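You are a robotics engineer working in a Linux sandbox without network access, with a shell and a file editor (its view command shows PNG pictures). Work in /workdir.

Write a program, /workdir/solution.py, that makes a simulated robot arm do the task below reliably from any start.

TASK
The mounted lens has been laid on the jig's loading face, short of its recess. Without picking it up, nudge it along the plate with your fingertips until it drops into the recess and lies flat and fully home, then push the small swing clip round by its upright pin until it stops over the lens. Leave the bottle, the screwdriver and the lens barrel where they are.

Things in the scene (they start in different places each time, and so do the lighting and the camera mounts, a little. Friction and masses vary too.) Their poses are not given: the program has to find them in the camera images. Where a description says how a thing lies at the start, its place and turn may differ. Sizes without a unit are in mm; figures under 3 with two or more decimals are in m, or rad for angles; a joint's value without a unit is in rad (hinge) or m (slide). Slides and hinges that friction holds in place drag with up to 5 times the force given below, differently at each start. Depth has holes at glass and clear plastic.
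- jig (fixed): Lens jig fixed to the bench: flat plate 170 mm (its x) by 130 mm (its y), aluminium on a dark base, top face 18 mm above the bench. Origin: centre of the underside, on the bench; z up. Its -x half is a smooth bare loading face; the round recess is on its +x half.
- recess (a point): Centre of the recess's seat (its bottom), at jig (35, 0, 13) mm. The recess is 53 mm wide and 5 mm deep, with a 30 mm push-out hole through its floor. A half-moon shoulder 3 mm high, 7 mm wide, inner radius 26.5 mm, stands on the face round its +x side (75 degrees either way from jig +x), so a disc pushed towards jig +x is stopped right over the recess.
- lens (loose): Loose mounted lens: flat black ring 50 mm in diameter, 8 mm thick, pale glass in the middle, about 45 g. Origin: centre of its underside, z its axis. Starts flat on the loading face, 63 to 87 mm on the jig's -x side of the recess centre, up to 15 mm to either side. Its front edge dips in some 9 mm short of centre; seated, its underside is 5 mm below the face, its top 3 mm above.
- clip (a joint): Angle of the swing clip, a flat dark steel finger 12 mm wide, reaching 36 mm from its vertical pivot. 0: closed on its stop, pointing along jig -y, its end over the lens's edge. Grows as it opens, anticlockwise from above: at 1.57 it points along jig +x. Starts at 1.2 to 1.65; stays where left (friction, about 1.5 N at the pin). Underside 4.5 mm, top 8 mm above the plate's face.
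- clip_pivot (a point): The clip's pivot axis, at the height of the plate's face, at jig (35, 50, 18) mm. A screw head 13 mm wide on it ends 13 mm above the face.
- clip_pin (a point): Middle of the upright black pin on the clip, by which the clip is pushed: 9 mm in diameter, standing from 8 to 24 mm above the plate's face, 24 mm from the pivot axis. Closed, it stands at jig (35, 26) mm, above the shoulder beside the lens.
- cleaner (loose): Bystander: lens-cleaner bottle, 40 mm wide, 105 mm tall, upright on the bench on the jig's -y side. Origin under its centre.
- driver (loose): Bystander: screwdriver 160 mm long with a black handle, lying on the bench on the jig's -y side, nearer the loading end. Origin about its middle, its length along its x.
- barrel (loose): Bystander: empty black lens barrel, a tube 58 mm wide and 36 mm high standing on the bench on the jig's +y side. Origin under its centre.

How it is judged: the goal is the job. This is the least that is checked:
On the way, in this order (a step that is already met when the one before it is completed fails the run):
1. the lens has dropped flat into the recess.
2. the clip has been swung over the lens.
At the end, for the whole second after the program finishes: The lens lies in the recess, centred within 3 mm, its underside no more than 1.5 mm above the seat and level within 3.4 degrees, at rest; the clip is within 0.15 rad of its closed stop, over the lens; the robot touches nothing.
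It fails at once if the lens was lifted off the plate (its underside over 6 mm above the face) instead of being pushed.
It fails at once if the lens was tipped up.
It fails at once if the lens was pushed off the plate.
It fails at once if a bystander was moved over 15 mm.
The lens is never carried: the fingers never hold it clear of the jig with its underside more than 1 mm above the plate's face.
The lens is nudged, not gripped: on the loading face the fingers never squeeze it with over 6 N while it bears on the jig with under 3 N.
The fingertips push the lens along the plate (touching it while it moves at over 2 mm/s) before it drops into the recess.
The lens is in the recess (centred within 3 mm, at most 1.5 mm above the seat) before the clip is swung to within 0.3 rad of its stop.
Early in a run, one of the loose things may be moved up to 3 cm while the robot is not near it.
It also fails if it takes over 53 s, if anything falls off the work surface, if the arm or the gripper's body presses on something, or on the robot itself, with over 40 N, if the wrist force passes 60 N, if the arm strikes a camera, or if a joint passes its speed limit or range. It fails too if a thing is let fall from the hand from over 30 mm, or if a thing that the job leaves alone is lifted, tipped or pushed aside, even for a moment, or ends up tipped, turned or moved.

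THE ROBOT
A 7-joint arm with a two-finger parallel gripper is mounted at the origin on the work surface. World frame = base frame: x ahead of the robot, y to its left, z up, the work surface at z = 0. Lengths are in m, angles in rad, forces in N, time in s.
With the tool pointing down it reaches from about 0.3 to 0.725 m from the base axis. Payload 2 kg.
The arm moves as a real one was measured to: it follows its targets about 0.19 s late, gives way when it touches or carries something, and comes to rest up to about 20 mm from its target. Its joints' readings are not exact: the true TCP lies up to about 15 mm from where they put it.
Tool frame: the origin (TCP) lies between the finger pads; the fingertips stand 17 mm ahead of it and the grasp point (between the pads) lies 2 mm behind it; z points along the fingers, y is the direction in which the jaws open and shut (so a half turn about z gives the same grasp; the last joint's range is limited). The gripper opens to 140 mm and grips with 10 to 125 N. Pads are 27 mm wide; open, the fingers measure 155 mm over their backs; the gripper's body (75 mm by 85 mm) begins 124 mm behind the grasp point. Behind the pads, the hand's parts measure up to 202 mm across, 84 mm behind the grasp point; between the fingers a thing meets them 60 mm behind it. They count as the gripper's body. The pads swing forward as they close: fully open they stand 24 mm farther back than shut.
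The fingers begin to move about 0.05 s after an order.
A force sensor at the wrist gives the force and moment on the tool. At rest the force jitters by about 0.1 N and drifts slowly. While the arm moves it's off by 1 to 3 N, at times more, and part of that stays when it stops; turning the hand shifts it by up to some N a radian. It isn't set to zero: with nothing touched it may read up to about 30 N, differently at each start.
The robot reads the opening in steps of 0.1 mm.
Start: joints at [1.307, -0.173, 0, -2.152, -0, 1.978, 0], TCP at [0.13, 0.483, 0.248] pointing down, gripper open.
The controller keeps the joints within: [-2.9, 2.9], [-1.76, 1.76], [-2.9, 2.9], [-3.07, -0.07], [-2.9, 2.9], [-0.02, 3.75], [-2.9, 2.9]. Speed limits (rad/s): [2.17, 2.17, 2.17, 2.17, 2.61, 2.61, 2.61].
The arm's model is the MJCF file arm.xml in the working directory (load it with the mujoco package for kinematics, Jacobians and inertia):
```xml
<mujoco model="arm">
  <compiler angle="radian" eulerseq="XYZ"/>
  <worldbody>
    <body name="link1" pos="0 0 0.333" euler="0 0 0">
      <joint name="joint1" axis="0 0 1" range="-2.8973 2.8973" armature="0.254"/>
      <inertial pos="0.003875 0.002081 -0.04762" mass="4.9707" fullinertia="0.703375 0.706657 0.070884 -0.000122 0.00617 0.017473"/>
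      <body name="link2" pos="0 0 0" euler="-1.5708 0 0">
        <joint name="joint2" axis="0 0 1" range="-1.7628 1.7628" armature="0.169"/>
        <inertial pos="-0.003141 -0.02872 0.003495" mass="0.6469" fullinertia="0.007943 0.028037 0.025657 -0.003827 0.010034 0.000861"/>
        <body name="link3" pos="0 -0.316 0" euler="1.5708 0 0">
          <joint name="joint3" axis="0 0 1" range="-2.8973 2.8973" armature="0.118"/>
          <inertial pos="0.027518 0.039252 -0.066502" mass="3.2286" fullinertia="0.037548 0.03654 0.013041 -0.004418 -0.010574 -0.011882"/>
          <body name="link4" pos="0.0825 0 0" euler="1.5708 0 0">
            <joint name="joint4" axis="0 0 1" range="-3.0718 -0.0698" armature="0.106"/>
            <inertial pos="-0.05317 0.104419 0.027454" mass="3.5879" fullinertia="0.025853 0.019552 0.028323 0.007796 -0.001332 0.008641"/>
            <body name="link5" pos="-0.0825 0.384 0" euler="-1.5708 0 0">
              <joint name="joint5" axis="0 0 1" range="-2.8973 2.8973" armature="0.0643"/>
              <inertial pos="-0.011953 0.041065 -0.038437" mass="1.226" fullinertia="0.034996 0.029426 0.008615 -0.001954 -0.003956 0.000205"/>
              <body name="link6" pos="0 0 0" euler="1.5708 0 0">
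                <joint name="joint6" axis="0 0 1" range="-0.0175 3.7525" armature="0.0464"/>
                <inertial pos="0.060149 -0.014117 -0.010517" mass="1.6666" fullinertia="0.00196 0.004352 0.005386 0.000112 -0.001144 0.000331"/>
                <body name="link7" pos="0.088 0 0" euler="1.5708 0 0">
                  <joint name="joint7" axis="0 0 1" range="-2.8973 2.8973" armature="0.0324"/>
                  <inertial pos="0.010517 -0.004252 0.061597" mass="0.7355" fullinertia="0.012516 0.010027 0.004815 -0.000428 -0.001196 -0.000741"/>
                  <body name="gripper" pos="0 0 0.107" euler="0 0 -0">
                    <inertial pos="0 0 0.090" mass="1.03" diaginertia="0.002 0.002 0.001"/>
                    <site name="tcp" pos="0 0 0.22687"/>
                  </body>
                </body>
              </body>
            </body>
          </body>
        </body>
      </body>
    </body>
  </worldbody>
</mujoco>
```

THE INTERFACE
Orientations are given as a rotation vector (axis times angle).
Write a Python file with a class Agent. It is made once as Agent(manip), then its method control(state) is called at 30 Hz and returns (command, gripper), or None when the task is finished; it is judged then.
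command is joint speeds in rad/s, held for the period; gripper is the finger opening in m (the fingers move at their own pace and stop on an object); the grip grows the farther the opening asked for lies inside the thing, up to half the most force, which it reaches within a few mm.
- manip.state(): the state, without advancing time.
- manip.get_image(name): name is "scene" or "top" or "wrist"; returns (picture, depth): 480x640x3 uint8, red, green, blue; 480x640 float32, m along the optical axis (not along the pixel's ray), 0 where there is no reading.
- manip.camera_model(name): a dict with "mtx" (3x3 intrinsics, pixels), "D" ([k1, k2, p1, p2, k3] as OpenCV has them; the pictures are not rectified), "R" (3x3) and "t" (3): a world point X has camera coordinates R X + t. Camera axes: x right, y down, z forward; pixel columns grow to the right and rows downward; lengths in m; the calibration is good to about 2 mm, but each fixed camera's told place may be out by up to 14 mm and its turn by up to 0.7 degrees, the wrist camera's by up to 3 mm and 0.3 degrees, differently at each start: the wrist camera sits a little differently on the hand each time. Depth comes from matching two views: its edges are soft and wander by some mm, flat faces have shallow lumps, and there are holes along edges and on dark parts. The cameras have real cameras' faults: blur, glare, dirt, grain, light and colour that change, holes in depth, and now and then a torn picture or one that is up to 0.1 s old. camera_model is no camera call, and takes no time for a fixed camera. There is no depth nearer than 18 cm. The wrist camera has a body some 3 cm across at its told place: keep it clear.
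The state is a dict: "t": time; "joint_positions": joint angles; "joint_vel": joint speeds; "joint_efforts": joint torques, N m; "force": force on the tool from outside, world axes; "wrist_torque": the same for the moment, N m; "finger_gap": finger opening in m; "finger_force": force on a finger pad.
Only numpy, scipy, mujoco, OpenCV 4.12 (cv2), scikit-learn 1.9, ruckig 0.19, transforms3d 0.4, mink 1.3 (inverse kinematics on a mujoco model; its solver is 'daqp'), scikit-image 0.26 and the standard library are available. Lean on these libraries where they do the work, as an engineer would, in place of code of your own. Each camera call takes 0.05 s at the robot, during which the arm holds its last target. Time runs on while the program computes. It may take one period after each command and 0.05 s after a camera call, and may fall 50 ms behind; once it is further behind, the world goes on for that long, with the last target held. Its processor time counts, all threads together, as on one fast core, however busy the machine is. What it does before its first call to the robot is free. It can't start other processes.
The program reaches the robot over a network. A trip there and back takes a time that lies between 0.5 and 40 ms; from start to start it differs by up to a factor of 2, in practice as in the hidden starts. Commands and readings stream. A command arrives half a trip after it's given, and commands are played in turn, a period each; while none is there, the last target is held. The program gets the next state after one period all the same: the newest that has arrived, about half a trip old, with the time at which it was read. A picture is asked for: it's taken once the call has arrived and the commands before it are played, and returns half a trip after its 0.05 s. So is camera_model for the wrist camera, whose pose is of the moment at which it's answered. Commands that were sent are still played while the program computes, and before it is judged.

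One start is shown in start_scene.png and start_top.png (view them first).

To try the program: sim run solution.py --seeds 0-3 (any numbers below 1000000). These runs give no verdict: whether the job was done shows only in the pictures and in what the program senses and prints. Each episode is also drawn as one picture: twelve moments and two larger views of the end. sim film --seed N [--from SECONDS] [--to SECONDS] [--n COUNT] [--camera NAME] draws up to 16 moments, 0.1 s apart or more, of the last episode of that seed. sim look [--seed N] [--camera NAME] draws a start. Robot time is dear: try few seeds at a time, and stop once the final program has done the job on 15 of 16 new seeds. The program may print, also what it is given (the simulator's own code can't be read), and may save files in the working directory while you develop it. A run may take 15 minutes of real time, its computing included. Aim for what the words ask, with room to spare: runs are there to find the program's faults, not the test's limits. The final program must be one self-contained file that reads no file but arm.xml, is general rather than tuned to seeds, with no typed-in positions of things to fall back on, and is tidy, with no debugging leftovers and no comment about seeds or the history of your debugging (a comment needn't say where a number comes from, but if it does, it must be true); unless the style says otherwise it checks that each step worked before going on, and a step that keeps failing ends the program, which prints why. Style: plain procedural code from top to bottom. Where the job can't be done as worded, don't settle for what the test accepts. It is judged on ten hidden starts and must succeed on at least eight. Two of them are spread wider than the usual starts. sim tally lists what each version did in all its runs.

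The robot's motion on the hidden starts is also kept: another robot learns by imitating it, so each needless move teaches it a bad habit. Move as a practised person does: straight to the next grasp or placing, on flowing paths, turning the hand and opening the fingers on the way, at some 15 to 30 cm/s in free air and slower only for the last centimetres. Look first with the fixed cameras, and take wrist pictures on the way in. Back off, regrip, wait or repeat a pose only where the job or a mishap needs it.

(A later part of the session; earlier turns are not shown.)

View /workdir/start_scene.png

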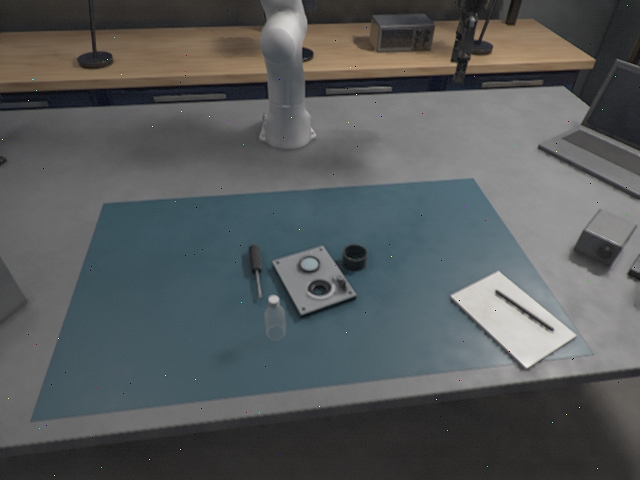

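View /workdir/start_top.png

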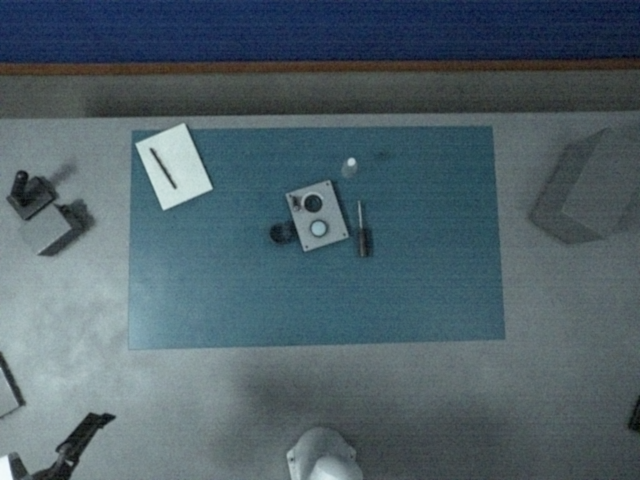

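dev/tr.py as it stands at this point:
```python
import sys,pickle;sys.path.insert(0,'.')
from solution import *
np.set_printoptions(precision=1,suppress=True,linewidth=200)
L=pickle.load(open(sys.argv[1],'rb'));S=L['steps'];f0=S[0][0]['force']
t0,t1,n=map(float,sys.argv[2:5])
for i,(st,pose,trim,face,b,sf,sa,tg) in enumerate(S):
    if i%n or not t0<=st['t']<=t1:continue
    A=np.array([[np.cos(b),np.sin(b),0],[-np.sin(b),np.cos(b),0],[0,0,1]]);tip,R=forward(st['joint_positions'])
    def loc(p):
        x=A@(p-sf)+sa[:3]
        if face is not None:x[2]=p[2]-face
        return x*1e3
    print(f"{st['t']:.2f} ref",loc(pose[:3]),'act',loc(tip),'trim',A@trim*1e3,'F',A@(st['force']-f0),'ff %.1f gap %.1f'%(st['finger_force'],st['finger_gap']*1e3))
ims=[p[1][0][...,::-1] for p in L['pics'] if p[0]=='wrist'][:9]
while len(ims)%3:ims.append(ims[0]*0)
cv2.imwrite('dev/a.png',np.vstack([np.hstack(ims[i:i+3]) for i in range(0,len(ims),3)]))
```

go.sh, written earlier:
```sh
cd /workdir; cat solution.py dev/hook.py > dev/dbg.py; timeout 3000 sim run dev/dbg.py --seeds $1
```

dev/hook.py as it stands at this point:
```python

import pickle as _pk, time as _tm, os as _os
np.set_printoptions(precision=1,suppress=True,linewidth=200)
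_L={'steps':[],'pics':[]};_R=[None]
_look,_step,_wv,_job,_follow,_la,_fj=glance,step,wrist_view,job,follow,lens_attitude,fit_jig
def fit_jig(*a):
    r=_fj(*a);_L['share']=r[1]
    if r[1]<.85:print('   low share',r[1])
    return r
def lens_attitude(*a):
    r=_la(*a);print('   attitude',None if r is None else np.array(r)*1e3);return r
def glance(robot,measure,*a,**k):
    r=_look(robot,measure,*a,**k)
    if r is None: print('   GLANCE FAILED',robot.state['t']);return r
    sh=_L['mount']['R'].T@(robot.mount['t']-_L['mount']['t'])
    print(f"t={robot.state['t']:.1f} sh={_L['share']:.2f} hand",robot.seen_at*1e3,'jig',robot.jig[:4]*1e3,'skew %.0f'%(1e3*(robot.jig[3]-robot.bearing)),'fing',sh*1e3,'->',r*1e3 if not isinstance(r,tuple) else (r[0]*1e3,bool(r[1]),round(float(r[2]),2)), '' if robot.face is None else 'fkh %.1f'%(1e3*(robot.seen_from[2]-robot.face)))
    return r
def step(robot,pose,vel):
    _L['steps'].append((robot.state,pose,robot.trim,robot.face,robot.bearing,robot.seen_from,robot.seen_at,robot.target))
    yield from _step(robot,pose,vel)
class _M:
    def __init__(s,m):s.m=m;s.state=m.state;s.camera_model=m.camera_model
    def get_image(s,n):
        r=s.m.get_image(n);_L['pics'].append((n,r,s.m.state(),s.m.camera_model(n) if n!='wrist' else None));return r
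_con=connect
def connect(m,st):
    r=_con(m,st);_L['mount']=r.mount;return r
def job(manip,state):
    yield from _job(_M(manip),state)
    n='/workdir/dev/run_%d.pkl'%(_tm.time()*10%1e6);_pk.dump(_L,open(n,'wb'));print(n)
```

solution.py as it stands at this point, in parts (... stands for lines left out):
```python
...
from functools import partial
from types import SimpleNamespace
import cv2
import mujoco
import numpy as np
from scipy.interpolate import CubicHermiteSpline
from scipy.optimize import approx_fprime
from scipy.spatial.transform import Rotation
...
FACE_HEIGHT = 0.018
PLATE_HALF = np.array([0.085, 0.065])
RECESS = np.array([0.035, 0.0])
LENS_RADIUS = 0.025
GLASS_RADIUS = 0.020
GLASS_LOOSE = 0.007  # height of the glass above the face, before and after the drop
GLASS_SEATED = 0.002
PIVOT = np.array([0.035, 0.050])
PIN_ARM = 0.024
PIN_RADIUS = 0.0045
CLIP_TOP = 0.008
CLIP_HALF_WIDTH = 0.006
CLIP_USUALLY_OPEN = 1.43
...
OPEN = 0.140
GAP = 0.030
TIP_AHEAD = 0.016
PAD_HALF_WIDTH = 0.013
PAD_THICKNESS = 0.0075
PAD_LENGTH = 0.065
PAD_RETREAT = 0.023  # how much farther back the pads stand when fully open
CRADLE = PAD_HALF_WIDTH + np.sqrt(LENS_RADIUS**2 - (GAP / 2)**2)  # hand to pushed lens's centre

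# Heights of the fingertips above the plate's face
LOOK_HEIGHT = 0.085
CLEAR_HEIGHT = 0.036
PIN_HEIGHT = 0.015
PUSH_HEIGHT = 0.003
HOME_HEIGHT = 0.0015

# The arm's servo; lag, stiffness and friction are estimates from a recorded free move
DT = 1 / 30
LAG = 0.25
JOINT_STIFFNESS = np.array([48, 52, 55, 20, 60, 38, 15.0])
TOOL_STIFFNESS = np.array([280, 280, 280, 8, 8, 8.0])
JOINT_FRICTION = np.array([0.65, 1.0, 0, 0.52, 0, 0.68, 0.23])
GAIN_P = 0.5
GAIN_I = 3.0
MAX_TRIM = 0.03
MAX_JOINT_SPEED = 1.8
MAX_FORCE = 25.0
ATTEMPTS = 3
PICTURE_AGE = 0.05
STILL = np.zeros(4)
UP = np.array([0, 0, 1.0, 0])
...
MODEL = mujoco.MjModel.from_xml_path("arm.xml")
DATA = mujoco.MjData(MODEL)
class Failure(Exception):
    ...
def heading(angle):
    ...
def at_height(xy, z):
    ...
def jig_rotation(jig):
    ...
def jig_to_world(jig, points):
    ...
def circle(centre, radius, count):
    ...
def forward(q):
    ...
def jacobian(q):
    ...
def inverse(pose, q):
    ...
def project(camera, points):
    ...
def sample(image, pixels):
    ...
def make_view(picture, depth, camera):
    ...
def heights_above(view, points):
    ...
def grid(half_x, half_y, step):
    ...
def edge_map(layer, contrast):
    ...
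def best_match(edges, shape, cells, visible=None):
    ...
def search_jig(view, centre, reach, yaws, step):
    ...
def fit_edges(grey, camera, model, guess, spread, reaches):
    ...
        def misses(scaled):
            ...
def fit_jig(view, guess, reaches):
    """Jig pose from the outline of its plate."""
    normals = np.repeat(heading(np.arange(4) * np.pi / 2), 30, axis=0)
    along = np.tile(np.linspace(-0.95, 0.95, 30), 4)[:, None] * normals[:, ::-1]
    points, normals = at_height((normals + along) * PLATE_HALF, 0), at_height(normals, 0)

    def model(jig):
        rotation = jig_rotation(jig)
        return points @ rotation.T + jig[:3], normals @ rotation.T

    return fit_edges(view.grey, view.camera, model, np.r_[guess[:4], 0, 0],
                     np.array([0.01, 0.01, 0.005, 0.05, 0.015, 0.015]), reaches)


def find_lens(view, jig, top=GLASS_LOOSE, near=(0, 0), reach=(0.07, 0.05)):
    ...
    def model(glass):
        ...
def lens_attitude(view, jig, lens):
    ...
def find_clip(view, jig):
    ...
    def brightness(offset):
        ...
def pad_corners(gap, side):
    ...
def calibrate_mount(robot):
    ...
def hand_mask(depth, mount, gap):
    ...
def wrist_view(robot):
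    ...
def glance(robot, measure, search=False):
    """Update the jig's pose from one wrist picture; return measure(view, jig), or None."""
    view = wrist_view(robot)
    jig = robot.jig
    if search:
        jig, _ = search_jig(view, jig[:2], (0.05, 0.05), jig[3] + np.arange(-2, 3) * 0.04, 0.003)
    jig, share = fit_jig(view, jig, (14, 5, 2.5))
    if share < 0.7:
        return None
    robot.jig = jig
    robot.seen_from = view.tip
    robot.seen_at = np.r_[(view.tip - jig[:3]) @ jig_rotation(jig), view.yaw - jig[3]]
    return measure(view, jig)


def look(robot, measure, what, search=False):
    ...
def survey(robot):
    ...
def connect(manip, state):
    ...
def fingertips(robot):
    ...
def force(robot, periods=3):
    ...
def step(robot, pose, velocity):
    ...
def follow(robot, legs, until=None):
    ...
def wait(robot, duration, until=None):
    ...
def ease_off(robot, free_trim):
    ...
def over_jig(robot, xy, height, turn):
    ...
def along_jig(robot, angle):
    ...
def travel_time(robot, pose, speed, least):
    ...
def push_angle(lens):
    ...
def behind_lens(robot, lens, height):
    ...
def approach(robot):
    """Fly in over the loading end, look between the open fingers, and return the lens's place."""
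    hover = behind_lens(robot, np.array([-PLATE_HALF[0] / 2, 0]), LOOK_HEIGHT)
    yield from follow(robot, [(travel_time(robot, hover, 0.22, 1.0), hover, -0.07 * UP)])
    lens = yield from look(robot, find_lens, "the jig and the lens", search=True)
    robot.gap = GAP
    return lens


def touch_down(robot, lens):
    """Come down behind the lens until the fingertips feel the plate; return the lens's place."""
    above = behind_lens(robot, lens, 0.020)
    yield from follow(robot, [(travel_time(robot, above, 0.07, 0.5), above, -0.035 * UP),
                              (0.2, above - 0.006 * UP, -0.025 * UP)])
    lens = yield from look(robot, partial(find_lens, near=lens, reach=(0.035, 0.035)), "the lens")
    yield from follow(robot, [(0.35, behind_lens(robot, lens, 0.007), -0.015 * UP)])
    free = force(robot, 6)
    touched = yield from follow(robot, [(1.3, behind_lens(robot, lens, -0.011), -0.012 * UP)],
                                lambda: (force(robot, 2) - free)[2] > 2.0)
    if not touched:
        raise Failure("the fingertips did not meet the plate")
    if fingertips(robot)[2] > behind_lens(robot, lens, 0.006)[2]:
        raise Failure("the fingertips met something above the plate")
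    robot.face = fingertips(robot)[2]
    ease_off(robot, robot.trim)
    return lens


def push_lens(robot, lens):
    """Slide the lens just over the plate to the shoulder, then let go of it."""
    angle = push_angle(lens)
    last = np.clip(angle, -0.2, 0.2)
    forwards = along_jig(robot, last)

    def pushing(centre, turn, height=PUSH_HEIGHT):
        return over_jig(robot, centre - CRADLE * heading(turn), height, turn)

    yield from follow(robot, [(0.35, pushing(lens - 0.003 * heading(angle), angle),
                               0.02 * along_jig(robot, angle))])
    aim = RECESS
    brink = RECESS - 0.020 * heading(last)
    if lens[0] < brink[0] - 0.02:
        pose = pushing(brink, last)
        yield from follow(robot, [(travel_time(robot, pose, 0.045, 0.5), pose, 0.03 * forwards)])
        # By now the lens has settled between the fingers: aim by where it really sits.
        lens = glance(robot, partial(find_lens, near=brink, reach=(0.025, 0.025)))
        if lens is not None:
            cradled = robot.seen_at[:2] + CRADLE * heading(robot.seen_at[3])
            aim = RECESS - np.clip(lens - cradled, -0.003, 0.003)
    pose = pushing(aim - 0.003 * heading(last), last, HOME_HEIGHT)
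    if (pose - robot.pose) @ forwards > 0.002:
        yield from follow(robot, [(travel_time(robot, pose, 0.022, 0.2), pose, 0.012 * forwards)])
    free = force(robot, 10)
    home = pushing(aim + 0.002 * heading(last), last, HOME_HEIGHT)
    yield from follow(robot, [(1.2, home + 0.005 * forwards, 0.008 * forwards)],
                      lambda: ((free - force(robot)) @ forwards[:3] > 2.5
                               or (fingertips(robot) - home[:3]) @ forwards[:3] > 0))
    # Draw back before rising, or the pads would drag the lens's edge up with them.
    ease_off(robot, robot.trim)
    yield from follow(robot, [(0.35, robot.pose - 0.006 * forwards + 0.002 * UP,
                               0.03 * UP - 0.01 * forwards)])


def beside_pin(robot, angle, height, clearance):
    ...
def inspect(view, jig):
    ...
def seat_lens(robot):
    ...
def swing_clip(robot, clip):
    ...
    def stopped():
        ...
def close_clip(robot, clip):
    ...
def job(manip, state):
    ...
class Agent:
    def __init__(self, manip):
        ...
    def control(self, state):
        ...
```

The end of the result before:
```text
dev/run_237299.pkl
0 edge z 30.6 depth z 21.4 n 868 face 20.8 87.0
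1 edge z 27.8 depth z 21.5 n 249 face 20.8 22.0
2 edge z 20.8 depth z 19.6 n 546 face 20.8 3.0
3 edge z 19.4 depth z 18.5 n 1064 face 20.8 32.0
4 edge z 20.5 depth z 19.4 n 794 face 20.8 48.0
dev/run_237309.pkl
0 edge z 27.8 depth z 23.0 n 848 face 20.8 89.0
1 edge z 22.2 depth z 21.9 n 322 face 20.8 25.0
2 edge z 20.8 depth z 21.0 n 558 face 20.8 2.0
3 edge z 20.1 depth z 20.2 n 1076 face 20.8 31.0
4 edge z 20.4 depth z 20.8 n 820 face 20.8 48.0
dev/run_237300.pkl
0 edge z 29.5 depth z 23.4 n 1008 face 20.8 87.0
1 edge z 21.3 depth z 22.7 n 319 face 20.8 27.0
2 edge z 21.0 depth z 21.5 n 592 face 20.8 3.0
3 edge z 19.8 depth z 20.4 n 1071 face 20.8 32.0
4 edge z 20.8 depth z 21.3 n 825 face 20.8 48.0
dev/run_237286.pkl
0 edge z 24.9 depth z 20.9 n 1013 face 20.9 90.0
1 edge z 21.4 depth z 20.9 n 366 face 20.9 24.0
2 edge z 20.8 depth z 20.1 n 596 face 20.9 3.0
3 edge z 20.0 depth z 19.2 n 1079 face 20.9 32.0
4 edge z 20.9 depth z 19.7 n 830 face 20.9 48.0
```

```bash
cd /workdir; python - <<'E'
exec(open('dev/ed.py').read())
rep("np.array([0.01, 0.01, 0.005, 0.05","np.array([0.01, 0.01, 0.001, 0.05")
rep('''    jig, share = fit_jig(view, jig, (14, 5, 2.5))
''','''    # Blur or a hidden side upsets the outline's scale, so the height comes from depth.
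    heights = heights_above(view, jig_to_world(jig, at_height(grid(0.075, 0.055, 0.004), 0)))
    if np.isfinite(heights).sum() < 50:
        return None
    face = jig[2] + np.nanpercentile(heights, 40)
    jig, share = fit_jig(view, np.r_[jig[:2], face, jig[3:]], (14, 5, 2.5))
''')
rep('''    robot.seen_from = view.tip
    robot.seen_at = np.r_[(view.tip - jig[:3]) @ jig_rotation(jig), view.yaw - jig[3]]
''','''    robot.seen_from = view.tip
    on_jig = (view.tip - jig[:3]) @ jig_rotation(jig)
    robot.seen_at = np.r_[on_jig[:2], view.tip[2] - face, view.yaw - jig[3]]
''')
rep('''    free = force(robot, 6)
''','''    if lens[0] - LENS_RADIUS < -PLATE_HALF[0] + 0.003:
        # The pads hang over the plate's end, with nothing to feel: go by the seen height.
        yield from follow(robot, [(0.4, behind_lens(robot, lens, PUSH_HEIGHT + 0.001), STILL)])
        return lens
    free = force(robot, 6)
''')
rep("lens, 0.007), -0.015","lens, 0.006), -0.015")
rep("[(1.3, behind_lens(robot, lens, -0.011)","[(1.35, behind_lens(robot, lens, -0.011)")
save()
E
bash dev/go.sh 10-17 | grep -v drawn
```

```text
seed 10: ran (16.04 s, 0.15 s of it while the program computed)
  peaks (forces smoothed over 0.04 s; joint_speed as a share of its limit): {'wrist_N': 5.95, 'joint_speed': 0.39}
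  printed:
    t=3.1 sh=0.94 hand [-100.6   16.7   93.1  -35.9] jig [ 553.9  -48.5   23.5 -171.7] skew 57 fing [ 0.5 -0.1  0.9] -> [-37.5   1.8] 
    t=4.2 sh=1.00 hand [-75.4   0.5  20.8 -30.5] jig [ 552.7  -47.    21.  -172.6] skew 56 fing [ 0.5 -0.1  0.9] -> [-37.5   1.4] 
    t=7.0 sh=1.00 hand [-26.3   1.3   2.4 -25.2] jig [ 552.6  -49.6   21.3 -171.8] skew 57 fing [ 0.5 -0.1  0.9] -> [ 6.2 -0.1] fkh 2.7
       attitude [1.5 5.7]
    t=10.8 sh=1.00 hand [  60.    44.2   31.8 -257. ] jig [ 554.7  -55.4   20.4 -176.4] skew 52 fing [ 0.5 -0.1  0.9] -> (array([36. ,  0.5]), True, 1.28) fkh 31.5
    t=14.7 sh=0.97 hand [   31.8    22.8    47.3 -1281. ] jig [ 554.   -53.8   21.3 -176.1] skew 53 fing [ 0.5 -0.1  0.9] -> -89.9999999999998 fkh 48.3
    Done: the lens is seated and the clip is closed.
    /workdir/dev/run_238247.pkl
seed 11: ran (16.57 s, 0.22 s of it while the program computed)
  peaks (forces smoothed over 0.04 s; joint_speed as a share of its limit): {'wrist_N': 7.09, 'joint_speed': 0.39}
  printed:
    t=3.1 sh=0.88 hand [-113.8    4.7   94.3  -21.3] jig [ 553.3  -36.8   22.6 -313.3] skew 48 fing [ 1.3 -3.2  0.3] -> [-48.1  12.5] 
    t=4.3 sh=1.00 hand [ -84.2   14.5   19.4 -134.5] jig [ 552.6  -36.9   21.3 -324.5] skew 36 fing [ 1.3 -3.2  0.3] -> [-48.3  12.5] 
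    t=7.2 sh=1.00 hand [ -25.    10.2    4.6 -160.2] jig [ 551.5  -39.7   20.9 -318.9] skew 42 fing [ 1.3 -3.2  0.3] -> [7.4 4.6] fkh 3.0
       attitude [1.7 2.5]
    t=10.9 sh=1.00 hand [  59.4   46.    34.  -260.5] jig [ 553.   -46.    19.6 -322.7] skew 38 fing [ 1.3 -3.2  0.3] -> (array([36. ,  0.5]), True, 1.6) fkh 31.3
    t=15.2 sh=0.98 hand [   31.9    22.7    50.4 -1280.1] jig [ 552.9  -44.5   20.6 -322.2] skew 39 fing [ 1.3 -3.2  0.3] -> -69.99999999999979 fkh 48.5
    Done: the lens is seated and the clip is closed.
    /workdir/dev/run_238254.pkl
seed 12: ran (6.92 s, 0.13 s of it while the program computed)
  peaks (forces smoothed over 0.04 s; joint_speed as a share of its limit): {'wrist_N': 3.6, 'joint_speed': 0.34}
  printed:
       low share 0.8181818181818182
    t=3.2 sh=0.82 hand [-105.4   24.6   99.4  -29.6] jig [ 658.6   -3.5   18.2 -141.4] skew 50 fing [-2.  -1.8 -2.8] -> [-31.7  16.4] 
    t=4.5 sh=1.00 hand [ -64.6   21.4   17.9 -230.7] jig [ 655.    -1.7   20.  -147.9] skew 44 fing [-2.  -1.8 -2.8] -> [-32.3  17.2] 
    Stopped: the fingertips met something above the plate.
    /workdir/dev/run_238091.pkl
seed 13: ran (15.58 s, 0.16 s of it while the program computed)
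  peaks (forces smoothed over 0.04 s; joint_speed as a share of its limit): {'wrist_N': 9.57, 'joint_speed': 0.31}
  printed:
    t=2.7 sh=1.00 hand [-94.   23.9  94.5  -8. ] jig [614.9 136.8  21.9 -53.8] skew 34 fing [-1.2 -3.8 -2.2] -> [-36.3   8. ] 
    t=3.9 sh=1.00 hand [ -70.8    9.    20.1 -119.8] jig [610.  141.1  21.4 -43.8] skew 44 fing [-1.2 -3.8 -2.2] -> [-36.5   8.5] 
    t=6.5 sh=1.00 hand [ -25.5    7.     3.3 -126.8] jig [609.8 139.   21.  -41.7] skew 47 fing [-1.2 -3.8 -2.2] -> [6.9 2.1] fkh 2.7
       attitude [1.6 1.7]
    t=10.3 sh=1.00 hand [  59.5   45.    32.3 -260.4] jig [612.6 133.6  20.  -44.9] skew 43 fing [-1.2 -3.8 -2.2] -> (array([35.9,  0.7]), True, 1.29) fkh 31.1
    t=14.2 sh=0.99 hand [   31.7    23.6    48.1 -1279.3] jig [612.3 135.2  20.9 -44.3] skew 44 fing [-1.2 -3.8 -2.2] -> -109.99999999999982 fkh 47.6
    Done: the lens is seated and the clip is closed.
    /workdir/dev/run_238247.pkl
seed 14: ran (16.08 s, 0.17 s of it while the program computed)
  peaks (forces smoothed over 0.04 s; joint_speed as a share of its limit): {'wrist_N': 9.01, 'joint_speed': 0.38}
  printed:
       low share 0.8369565217391305
    t=3.2 sh=0.84 hand [-77.4  32.5  97.9 -35.8] jig [578.6   3.6  18.8 676.8] skew 38 fing [ 0.1 -2.6 -1.2] -> [-36.2   7.2] 
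    t=4.4 sh=1.00 hand [ -76.6   10.9   19.9 -100.4] jig [576.6   3.7  19.7 677.9] skew 39 fing [ 0.1 -2.6 -1.2] -> [-36.4   8.3] 
    t=6.8 sh=1.00 hand [ -25.7    7.1    6.3 -113.1] jig [578.1   2.4  21.  678.2] skew 39 fing [ 0.1 -2.6 -1.2] -> [6.7 2.7] fkh 2.9
       attitude [1.7 6.4]
    t=10.6 sh=1.00 hand [  57.8   43.9   36.  -260.1] jig [583.    0.4  21.3 675.8] skew 37 fing [ 0.1 -2.6 -1.2] -> (array([36.1,  1. ]), True, 1.38) fkh 33.7
    t=14.7 sh=1.00 hand [   33.1    22.1    50.8 -1276.5] jig [581.3  -0.1  21.3 676.1] skew 37 fing [ 0.1 -2.6 -1.2] -> -59.99999999999977 fkh 48.5
    Done: the lens is seated and the clip is closed.
    /workdir/dev/run_238428.pkl
seed 15: ran (15.61 s, 0.16 s of it while the program computed)
  peaks (forces smoothed over 0.04 s; joint_speed as a share of its limit): {'wrist_N': 7.85, 'joint_speed': 0.34}
  printed:
    t=2.6 sh=0.99 hand [-106.2   13.1   93.3   -6.3] jig [ 560.4   95.2   24.  -303.7] skew 41 fing [-1.3  0.7 -2.7] -> [-31.1 -11.3] 
    t=3.9 sh=1.00 hand [-68.1 -18.7  21.2 155.4] jig [ 557.1   96.    22.2 -300.1] skew 44 fing [-1.3  0.7 -2.7] -> [-31.4 -11.9] 
    t=6.5 sh=1.00 hand [-25.1 -10.1   2.2 172.2] jig [ 556.8   93.8   21.4 -300.9] skew 44 fing [-1.3  0.7 -2.7] -> [ 7.4 -5.2] fkh 2.8
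       attitude [1.6 6.3]
    t=10.3 sh=1.00 hand [  58.8   45.6   31.7 -254.1] jig [ 559.2   87.4   19.7 -304.3] skew 40 fing [-1.3  0.7 -2.7] -> (array([35.8,  0.9]), True, 1.32) fkh 31.1
    t=14.2 sh=1.00 hand [   32.5    22.7    46.7 -1280.3] jig [ 557.8   88.7   20.6 -303.2] skew 41 fing [-1.3  0.7 -2.7] -> -109.99999999999982 fkh 47.6
    Done: the lens is seated and the clip is closed.
    /workdir/dev/run_238566.pkl
seed 16: ran (16.42 s, 0.21 s of it while the program computed)
  peaks (forces smoothed over 0.04 s; joint_speed as a share of its limit): {'wrist_N': 6.57, 'joint_speed': 0.42}
  printed:
       low share 0.7195121951219512
    t=3.5 sh=0.72 hand [-102.2    7.6   96.6  -37.1] jig [ 559.2 -107.1   19.    63.1] skew 50 fing [ 0.8 -1.7 -2.5] -> [-33.4  11.9] 
    t=4.8 sh=0.98 hand [ -70.8   16.1   19.5 -164.5] jig [ 558.4 -107.2   19.9   59.4] skew 47 fing [ 0.8 -1.7 -2.5] -> [-33.8  13.9] 
    t=7.2 sh=1.00 hand [ -28.1   13.     5.8 -199.9] jig [ 562.2 -109.4   20.6   63.4] skew 51 fing [ 0.8 -1.7 -2.5] -> [4. 6.] fkh 2.8
       attitude [1.6 7.4]
    t=10.8 sh=1.00 hand [  63.2   43.1   34.9 -261.6] jig [ 561.3 -113.9   20.    60.3] skew 47 fing [ 0.8 -1.7 -2.5] -> (array([36.1,  0.1]), True, 1.61) fkh 32.0
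    t=15.1 sh=0.97 hand [   32.7    23.7    50.3 -1273.6] jig [ 560.3 -112.9   20.7   60. ] skew 47 fing [ 0.8 -1.7 -2.5] -> -69.99999999999979 fkh 48.2
    Done: the lens is seated and the clip is closed.
    /workdir/dev/run_238577.pkl
seed 17: ran (15.91 s, 0.19 s of it while the program computed)
  peaks (forces smoothed over 0.04 s; joint_speed as a share of its limit): {'wrist_N': 5.77, 'joint_speed': 0.37}
  printed:
       low share 0.7746478873239436
    t=3.0 sh=0.77 hand [-110.4   28.2   94.4  -24.7] jig [588.6  18.3  21.2  86.5] skew 43 fing [-2.7 -1.6 -2.5] -> [-41.1  -1.1] 
    t=4.2 sh=1.00 hand [-78.4  -2.2  19.8   9.8] jig [585.7  17.3  20.7  83.6] skew 40 fing [-2.7 -1.6 -2.5] -> [-41.3   0.2] 
    t=7.0 sh=1.00 hand [-28.5   0.3   3.9  -2.2] jig [588.9  15.3  21.1  85.4] skew 42 fing [-2.7 -1.6 -2.5] -> [4.1 0. ] fkh 2.8
       attitude [1.7 4.5]
    t=10.7 sh=1.00 hand [  61.7   44.4   33.  -257.5] jig [590.1  10.6  20.4  81.8] skew 38 fing [-2.7 -1.6 -2.5] -> (array([36. ,  0.6]), True, 1.26) fkh 31.5
    t=14.6 sh=0.98 hand [   32.1    23.5    48.7 -1280.2] jig [589.4  11.4  21.   82.6] skew 39 fing [-2.7 -1.6 -2.5] -> -59.99999999999977 fkh 48.0
    Done: the lens is seated and the clip is closed.
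    /workdir/dev/run_238575.pkl
8 run
```

```bash
cd /workdir; OMP_NUM_THREADS=1 python dev/replay.py dev/run_238091.pkl dev/run_238577.pkl >/dev/null; cp dev/a.png dev/b.png; python dev/tr.py dev/run_238091.pkl 4 6 1
```

View /workdir/dev/b.png

```text
4.02 ref [-73.   24.7  30.5] act [-83.   22.5  46.6] trim [3.5 3.2 4.5] F [0.1 1.  0.4] ff 0.0 gap 30.0
4.05 ref [-72.2  24.9  28.7] act [-81.6  22.7  44.1] trim [3.6 3.2 4.4] F [-0.5  1.1  0.3] ff 0.0 gap 30.0
4.08 ref [-71.4  25.1  27. ] act [-80.3  23.   41.6] trim [3.7 3.1 4.4] F [-0.4  1.3 -0.2] ff 0.0 gap 30.0
4.12 ref [-70.8  25.3  25.4] act [-78.9  23.3  39.3] trim [3.8 3.1 4.4] F [-0.   0.4  0. ] ff 0.0 gap 30.0
4.15 ref [-70.3  25.5  23.9] act [-77.6  23.6  37. ] trim [3.9 3.1 4.4] F [-0.3  0.7 -0.7] ff 0.0 gap 30.0
4.18 ref [-69.9  25.6  22.5] act [-76.3  23.9  34.9] trim [4.  3.1 4.5] F [-0.3  0.5 -0. ] ff 0.0 gap 30.0
4.22 ref [-69.7  25.7  21.2] act [-75.1  24.2  32.8] trim [4.1 3.1 4.5] F [-0.2  0.8 -0.2] ff 0.0 gap 30.0
4.25 ref [-69.6  25.7  19.9] act [-74.   24.5  30.9] trim [4.2 3.1 4.6] F [ 0.3  1.3 -0.3] ff 0.0 gap 30.0
4.28 ref [-69.6  25.7  18.8] act [-73.   24.8  29. ] trim [4.2 3.1 4.6] F [-0.4  0.6 -0.3] ff 0.0 gap 30.0
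4.32 ref [-69.6  25.7  17.7] act [-72.   25.   27.3] trim [4.3 3.1 4.7] F [ 0.   1.2 -0.7] ff 0.0 gap 30.0
4.35 ref [-69.6  25.7  16.7] act [-71.2  25.2  25.7] trim [4.3 3.1 4.8] F [ 0.3  0.9 -0.7] ff 0.0 gap 30.0
4.38 ref [-69.6  25.7  15.8] act [-70.6  25.3  24.2] trim [4.3 3.1 4.8] F [ 0.5  0.6 -0.3] ff 0.0 gap 30.0
4.42 ref [-69.6  25.7  14.9] act [-70.   25.5  22.8] trim [4.3 3.2 4.9] F [ 0.3  0.7 -0.3] ff 0.0 gap 30.0
4.45 ref [-69.6  25.7  14. ] act [-69.7  25.5  21.5] trim [4.3 3.2 4.9] F [0.2 0.6 0.1] ff 0.0 gap 30.0
4.48 ref [-64.9  21.6  11.3] act [-64.7  21.3  18.3] trim [4.3 3.2 4.9] F [ 0.3  0.3 -0. ] ff 0.0 gap 30.0
4.58 ref [-65.3  22.   10.5] act [-64.4  21.4  15.4] trim [4.3 3.2 5. ] F [0.3 0.4 0.1] ff 0.0 gap 30.0
4.61 ref [-65.9  22.6   9.8] act [-64.4  21.4  14.6] trim [4.2 3.2 5. ] F [ 0.   0.6 -0.3] ff 0.0 gap 30.0
4.64 ref [-66.7  23.3   9.2] act [-64.3  21.4  13.9] trim [4.2 3.2 5. ] F [ 0.   0.7 -0.3] ff 0.0 gap 30.0
4.67 ref [-67.4  24.1   8.6] act [-64.3  21.4  13.4] trim [4.1 3.2 5. ] F [-0.2  0.7 -0.4] ff 0.0 gap 30.0
4.71 ref [-68.2  24.9   8.1] act [-64.2  21.4  12.9] trim [4.1 3.2 4.9] F [0.1 0.6 0. ] ff 0.0 gap 30.0
4.74 ref [-69.   25.6   7.5] act [-64.1  21.5  12.5] trim [4.  3.2 4.8] F [-0.2  0.6  0.1] ff 0.0 gap 30.0
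4.78 ref [-69.6  26.2   7. ] act [-64.   21.7  12. ] trim [3.9 3.2 4.7] F [0.3 0.5 0.2] ff 0.0 gap 30.0
4.81 ref [-70.   26.6   6.5] act [-64.1  22.   11.6] trim [3.8 3.2 4.6] F [0.3 0.2 0. ] ff 0.0 gap 30.0
4.84 ref [-70.1  26.8   6. ] act [-64.3  22.4  11.1] trim [3.7 3.2 4.5] F [0.3 0.  0.2] ff 0.0 gap 30.0
4.88 ref [-70.1  26.8   5.5] act [-64.7  23.   10.6] trim [3.6 3.2 4.4] F [0.3 0.1 0. ] ff 0.0 gap 30.0
4.91 ref [-70.1  26.8   5. ] act [-65.2  23.8  10. ] trim [3.4 3.2 4.3] F [ 0.1 -0.4  1.2] ff 0.8 gap 30.0
4.94 ref [-70.1  26.8   7. ] act [-65.4  24.7   9.6] trim [3.2 3.2 4.2] F [-0.2 -0.1  3.5] ff 1.9 gap 30.0
4.97 ref [-70.1  26.8   9. ] act [-65.2  25.6   9.5] trim [3.  3.2 4. ] F [-0.  -0.4  4.1] ff 2.0 gap 30.0
5.01 ref [-70.1  26.8  11. ] act [-65.   26.3   9.5] trim [2.6 3.1 3.9] F [ 0.  -0.1  3.6] ff 1.9 gap 30.0
5.04 ref [-70.1  26.8  13. ] act [-65.   26.9   9.5] trim [2.2 3.1 3.7] F [ 0.1 -0.2  3.4] ff 1.8 gap 30.0
5.08 ref [-70.1  26.8  15. ] act [-65.   27.3   9.6] trim [1.7 3.1 3.4] F [ 0.4 -0.4  2.4] ff 1.4 gap 30.0
5.11 ref [-70.1  26.8  17. ] act [-65.   27.6   9.9] trim [1.2 3.  3.1] F [ 0.3 -0.   1. ] ff 0.6 gap 30.0
5.14 ref [-70.1  26.8  19. ] act [-65.1  27.9  10.3] trim [0.7 2.9 2.6] F [-0.   0.4  0.1] ff 0.0 gap 30.0
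5.17 ref [-70.1  26.8  21. ] act [-65.5  28.1  10.6] trim [0.2 2.8 2.1] F [0.1 0.9 0.1] ff 0.0 gap 30.0
5.21 ref [-70.1  26.8  23. ] act [-65.9  28.3  11. ] trim [-0.2  2.7  1.7] F [ 0.2  0.5 -0.4] ff 0.0 gap 30.0
5.24 ref [-70.1  26.8  25. ] act [-66.4  28.5  11.5] trim [-0.7  2.5  1.4] F [-0.1  0.8 -0.1] ff 0.0 gap 30.0
5.28 ref [-70.1  26.8  27. ] act [-66.8  28.6  12.1] trim [-1.   2.4  1.2] F [ 0.2  0.5 -0.4] ff 0.0 gap 30.0
5.31 ref [-70.1  26.8  29. ] act [-67.1  28.7  12.9] trim [-1.4  2.2  1.2] F [-0.3  0.6 -0.3] ff 0.0 gap 30.0
5.34 ref [-70.1  26.8  31. ] act [-67.2  28.7  14. ] trim [-1.7  2.   1.3] F [-0.1  0.7 -0.5] ff 0.0 gap 30.0
5.38 ref [-70.1  26.8  33. ] act [-67.1  28.7  15.3] trim [-2.   1.8  1.5] F [ 0.   0.5 -0.4] ff 0.0 gap 30.0
5.41 ref [-70.1  26.8  35. ] act [-67.1  28.7  17. ] trim [-2.3  1.6  1.8] F [-0.2  0.8 -0.6] ff 0.0 gap 30.0
5.44 ref [-70.1  26.8  37. ] act [-67.1  28.8  18.9] trim [-2.6  1.4  2.1] F [-0.2  0.6 -0.4] ff 0.0 gap 30.0
5.47 ref [-70.1  26.8  39. ] act [-67.1  28.8  21.1] trim [-2.9  1.2  2.4] F [-0.6  0.1 -0.1] ff 0.0 gap 30.0
5.51 ref [-70.1  26.8  41. ] act [-67.2  28.7  23.6] trim [-3.2  1.   2.7] F [ 0.1  0.8 -0.2] ff 0.0 gap 30.0
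5.54 ref [-70.1  26.8  43. ] act [-67.3  28.7  26.3] trim [-3.5  0.8  2.9] F [ 0.   0.6 -0.2] ff 0.0 gap 30.0
5.58 ref [-70.1  26.8  45. ] act [-67.5  28.7  29. ] trim [-3.8  0.6  3.1] F [ 0.1  0.4 -0.3] ff 0.0 gap 30.0
```

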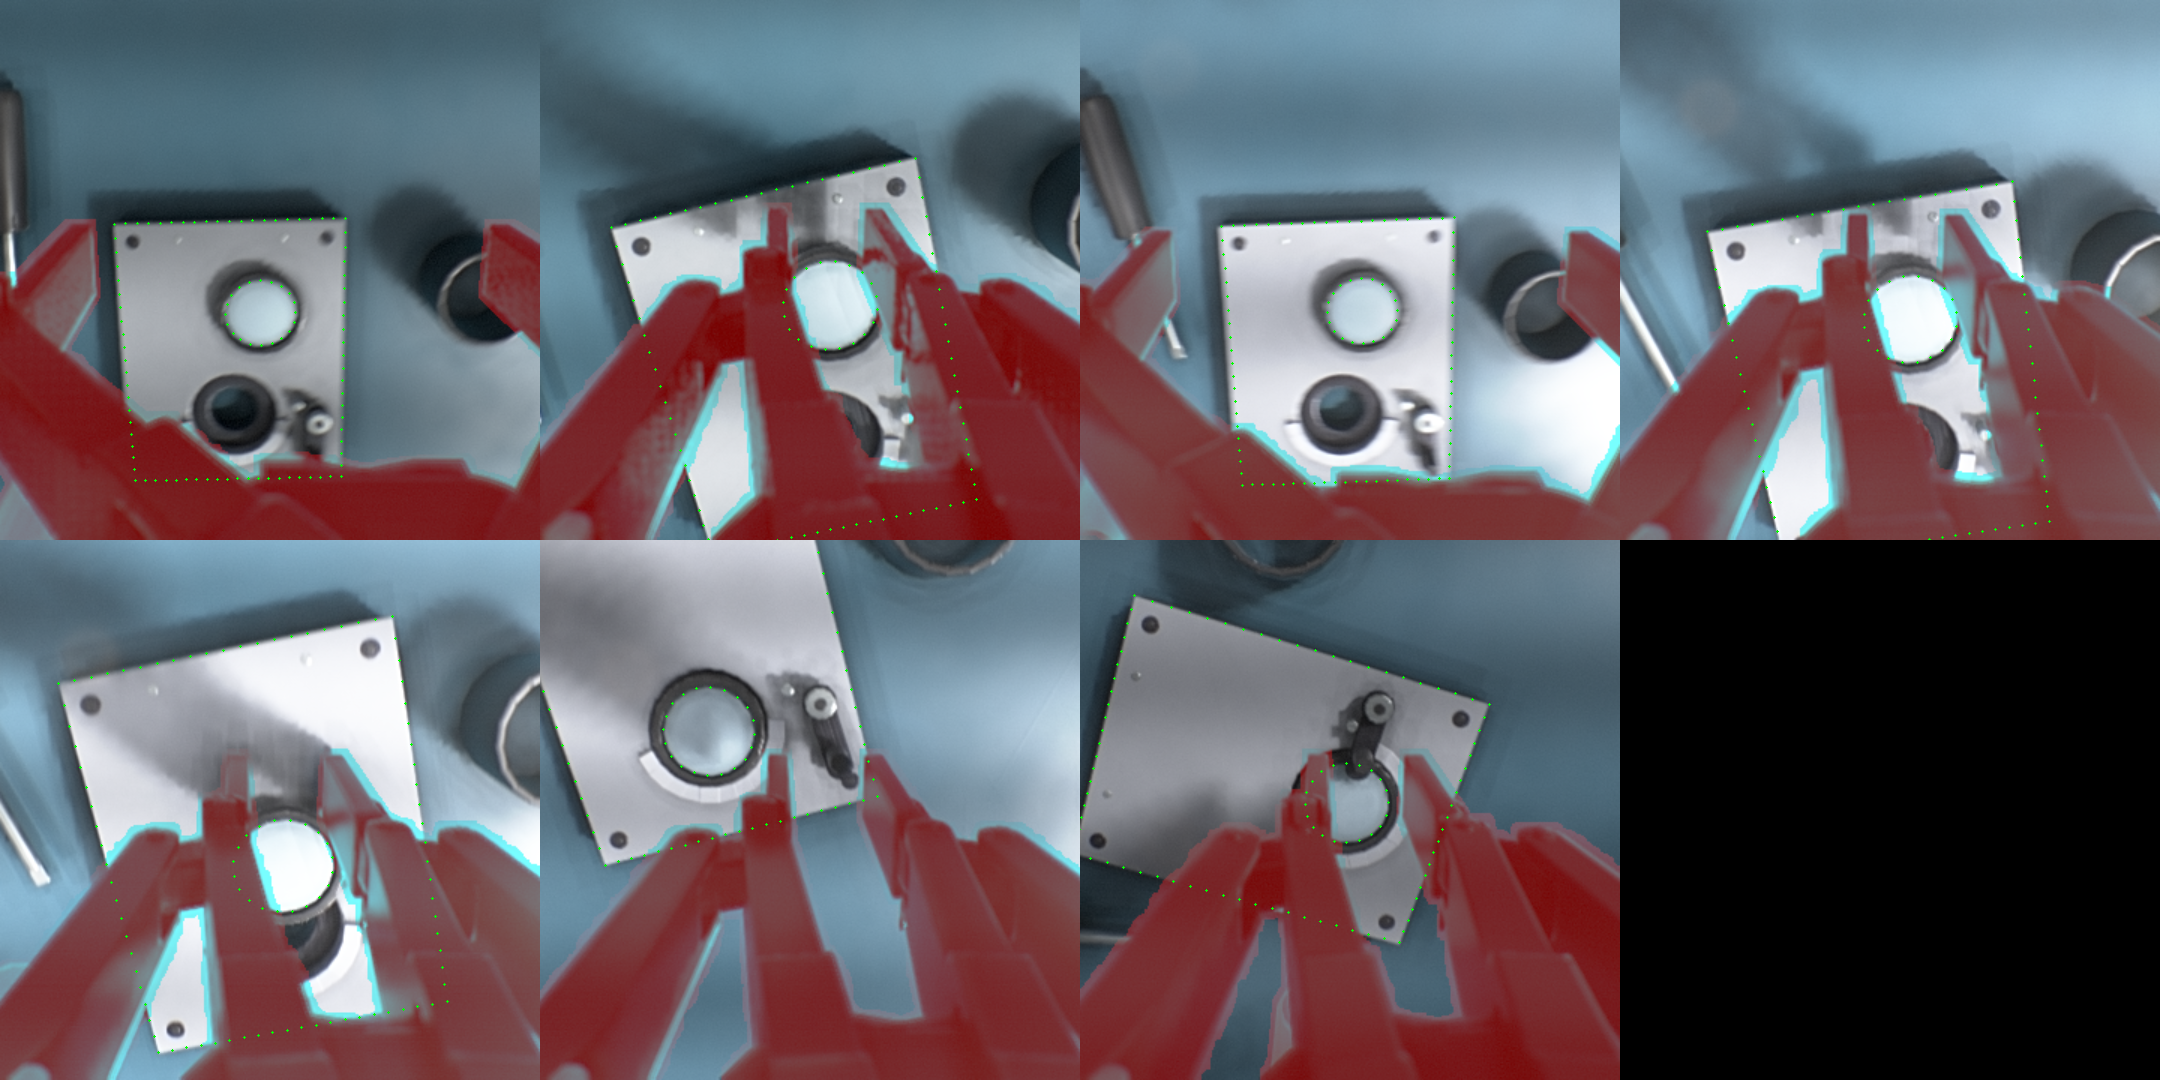

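```bash
cd /workdir; python - <<'E'
exec(open('dev/ed.py').read())
rep('''    on_jig = (view.tip - jig[:3]) @ jig_rotation(jig)
    robot.seen_at = np.r_[on_jig[:2], view.tip[2] - face, view.yaw - jig[3]]
''','''    robot.seen_at = np.r_[(view.tip - jig[:3]) @ jig_rotation(jig), view.yaw - jig[3]]
''')
rep("so the height comes from depth.","so depth gives the height to start from.")
rep("LOOK_HEIGHT = 0.085","LOOK_HEIGHT = 0.100")
rep('''    yield from follow(robot, [(travel_time(robot, hover, 0.22, 1.0), hover, -0.07 * UP)])
''','''    yield from follow(robot, [(travel_time(robot, hover, 0.22, 1.0), hover, -0.08 * UP),
                              (0.15, hover - 0.012 * UP, -0.08 * UP)])
''')
between("def touch_down","def push_lens",'''def touch_down(robot, lens):
    """Come down behind the lens until the fingertips feel the plate; return the lens's place."""
    for _ in range(ATTEMPTS):
        above = behind_lens(robot, lens, 0.028)
        yield from follow(robot, [(travel_time(robot, above, 0.075, 0.6), above, -0.035 * UP),
                                  (0.2, above - 0.006 * UP, -0.025 * UP)])
        lens = yield from look(robot, partial(find_lens, near=lens, reach=(0.035, 0.035)), "the lens")
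        # Be in line well before the fingertips pass the lens's top.
        lined_up = behind_lens(robot, lens, 0.012)
        yield from follow(robot, [(travel_time(robot, lined_up, 0.025, 0.4), lined_up, -0.02 * UP)])
        if lens[0] - LENS_RADIUS < -PLATE_HALF[0] + 0.003:
            # The pads hang over the plate's end, with nothing to feel: go by the seen height.
            yield from follow(robot, [(0.7, behind_lens(robot, lens, PUSH_HEIGHT), STILL)])
            return lens
        free = force(robot, 6)
        touched = yield from follow(robot, [(0.55, behind_lens(robot, lens, 0.002), -0.013 * UP),
                                            (1.0, behind_lens(robot, lens, -0.010), -0.012 * UP)],
                                    lambda: (force(robot, 2) - free)[2] > 2.5)
        ease_off(robot, robot.trim)
        if touched and robot.pose[2] < behind_lens(robot, lens, 0.005)[2]:
            robot.face = robot.pose[2]
            return lens
        print("The fingertips did not meet the plate where it was seen.")
    raise Failure("the fingertips cannot get down behind the lens")


''')
save()
E
sed -i 's/(_tm.time()\*10%1e6)/(_tm.time()*1000%1e8)/' dev/hook.py
bash dev/go.sh 12 | grep -v drawn;  bash dev/go.sh 20-23 | grep -v drawn
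```

```text
seed 12: ran (16.4 s, 0.21 s of it while the program computed)
  peaks (forces smoothed over 0.04 s; joint_speed as a share of its limit): {'wrist_N': 10.73, 'joint_speed': 0.34}
  printed:
    t=3.4 sh=0.96 hand [-95.6  18.8  99.1 -48.3] jig [ 656.4   -1.9   21.1 -138.5] skew 53 fing [-2.  -1.8 -2.8] -> [-32.3  17. ] 
    t=4.5 sh=0.98 hand [ -68.7   24.3   29.1 -236.1] jig [ 655.7   -1.6   20.  -144.1] skew 48 fing [-2.  -1.8 -2.8] -> [-32.4  16.9] 
    t=7.4 sh=0.94 hand [ -23.7   12.1    3.5 -212.6] jig [ 654.    -3.1   20.5 -140.9] skew 51 fing [-2.  -1.8 -2.8] -> [8.6 4.2] fkh 2.7
       attitude [ 1.7 11.6]
    t=10.9 sh=1.00 hand [  60.    44.3   31.6 -261.1] jig [ 655.9   -8.5   20.2 -144.5] skew 47 fing [-2.  -1.8 -2.8] -> (array([36.1,  0.6]), True, 1.46) fkh 31.1
    t=15.0 sh=0.99 hand [   32.5    23.3    47.9 -1275.8] jig [ 655.3   -7.4   20.9 -143.8] skew 48 fing [-2.  -1.8 -2.8] -> -79.99999999999979 fkh 47.5
    Done: the lens is seated and the clip is closed.
    /workdir/dev/run_23939116.pkl
1 run
seed 20: ran (16.04 s, 0.16 s of it while the program computed)
  peaks (forces smoothed over 0.04 s; joint_speed as a share of its limit): {'wrist_N': 7.15, 'joint_speed': 0.42}
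  printed:
    t=2.9 sh=1.00 hand [-94.5   2.1  98.1 -47.2] jig [476.4  36.5  23.1 275.2] skew 43 fing [-1.  -2.1 -1.7] -> [-37.4   0.9] 
    t=3.9 sh=0.94 hand [-77.   -0.9  31.  -18.3] jig [476.3  38.3  20.8 276. ] skew 44 fing [-1.  -2.1 -1.7] -> [-37.5   0.4] 
    t=6.9 sh=1.00 hand [-25.7  -0.2   2.9  -4.2] jig [476.2  36.5  21.2 275.7] skew 44 fing [-1.  -2.1 -1.7] -> [ 7.1 -1.1] fkh 2.7
       attitude [1.7 2.8]
    t=10.7 sh=1.00 hand [  58.2   44.2   33.2 -258.1] jig [481.2  32.7  20.5 272.6] skew 41 fing [-1.  -2.1 -1.7] -> (array([35.6,  1.3]), True, 1.37) fkh 32.7
    t=14.7 sh=0.99 hand [   32.     23.5    47.3 -1277.7] jig [479.9  33.2  22.3 273.3] skew 41 fing [-1.  -2.1 -1.7] -> -79.99999999999979 fkh 48.1
    Done: the lens is seated and the clip is closed.
    /workdir/dev/run_23975589.pkl
seed 21: ran (16.02 s, 0.12 s of it while the program computed)
  peaks (forces smoothed over 0.04 s; joint_speed as a share of its limit): {'wrist_N': 6.8, 'joint_speed': 0.41}
  printed:
    t=3.0 sh=1.00 hand [-87.5  22.4 103.3 -36.9] jig [ 478.   -37.5   18.  -252.8] skew 43 fing [-2.1 -2.4 -1.5] -> [-36.9  14.5] 
    t=4.0 sh=1.00 hand [ -73.4   17.7   23.5 -198.2] jig [ 475.6  -33.4   20.7 -250.1] skew 46 fing [-2.1 -2.4 -1.5] -> [-36.7  14.4] 
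    t=7.0 sh=0.94 hand [ -24.6   12.4    3.4 -207.4] jig [ 474.8  -36.    20.1 -247.1] skew 49 fing [-2.1 -2.4 -1.5] -> [7.7 5.3] fkh 2.7
       attitude [1.7 2.2]
    t=10.6 sh=1.00 hand [  59.9   44.7   32.6 -265.5] jig [ 476.4  -41.8   19.5 -247.4] skew 48 fing [-2.1 -2.4 -1.5] -> (array([36. , -0.1]), True, 1.37) fkh 31.8
    t=14.6 sh=0.98 hand [   31.7    23.2    49.4 -1276.1] jig [ 476.1  -40.4   20.4 -248. ] skew 48 fing [-2.1 -2.4 -1.5] -> -69.99999999999979 fkh 48.8
    Done: the lens is seated and the clip is closed.
    /workdir/dev/run_23975473.pkl
seed 22: ran (16.85 s, 0.12 s of it while the program computed)
  peaks (forces smoothed over 0.04 s; joint_speed as a share of its limit): {'wrist_N': 9.56, 'joint_speed': 0.4}
  printed:
    t=3.4 sh=1.00 hand [-90.2  10.4  99.7 -59.2] jig [570.5 -36.2  21.6 431.3] skew 55 fing [-0.8 -2.  -0.7] -> [-41.6   3.1] 
    t=4.4 sh=1.00 hand [-82.2   3.3  29.  -48.6] jig [569.9 -34.7  19.6 432. ] skew 55 fing [-0.8 -2.  -0.7] -> [-41.4   2.7] 
    t=7.5 sh=1.00 hand [-28.2   1.4   4.5 -35.1] jig [573.4 -35.7  19.7 433.9] skew 57 fing [-0.8 -2.  -0.7] -> [4.9 0.3] fkh 2.9
       attitude [1.6 3.3]
    t=11.2 sh=1.00 hand [  61.3   42.7   34.1 -257.3] jig [576.7 -39.7  20.  430.1] skew 54 fing [-0.8 -2.  -0.7] -> (array([36. ,  0.7]), True, 1.35) fkh 32.7
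    t=15.5 sh=0.99 hand [   32.7    23.1    50.4 -1276.4] jig [575.6 -39.7  20.3 430.5] skew 54 fing [-0.8 -2.  -0.7] -> -69.99999999999979 fkh 49.0
    Done: the lens is seated and the clip is closed.
    /workdir/dev/run_23976701.pkl
seed 23: ran (15.89 s, 0.17 s of it while the program computed)
  peaks (forces smoothed over 0.04 s; joint_speed as a share of its limit): {'wrist_N': 9.33, 'joint_speed': 0.32}
  printed:
    t=2.9 sh=1.00 hand [-90.8  -2.8  99.7 -46.3] jig [ 624.6  118.    23.2 -221.4] skew 53 fing [-0.1 -2.4 -3.2] -> [-35.4  -9.6] 
    t=4.0 sh=1.00 hand [-74.6 -17.2  28.1 122.4] jig [ 622.1  119.2   22.4 -220.3] skew 54 fing [-0.1 -2.4 -3.2] -> [-35.3 -10.4] 
    t=6.9 sh=1.00 hand [-25.9  -8.8   2.3 139.3] jig [ 621.9  116.8   21.9 -218.1] skew 56 fing [-0.1 -2.4 -3.2] -> [ 6.3 -4.6] fkh 2.7
       attitude [1.6 5.8]
    t=10.7 sh=1.00 hand [  59.4   44.3   31.  -251.7] jig [ 624.9  111.    20.2 -223.8] skew 51 fing [-0.1 -2.4 -3.2] -> (array([35.8,  0.7]), True, 1.17) fkh 30.7
    t=14.5 sh=0.97 hand [   31.7    24.     47.3 -1278.8] jig [ 624.7  112.1   21.3 -223.7] skew 51 fing [-0.1 -2.4 -3.2] -> -59.99999999999977 fkh 47.6
    Done: the lens is seated and the clip is closed.
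    /workdir/dev/run_23975387.pkl
4 run
```

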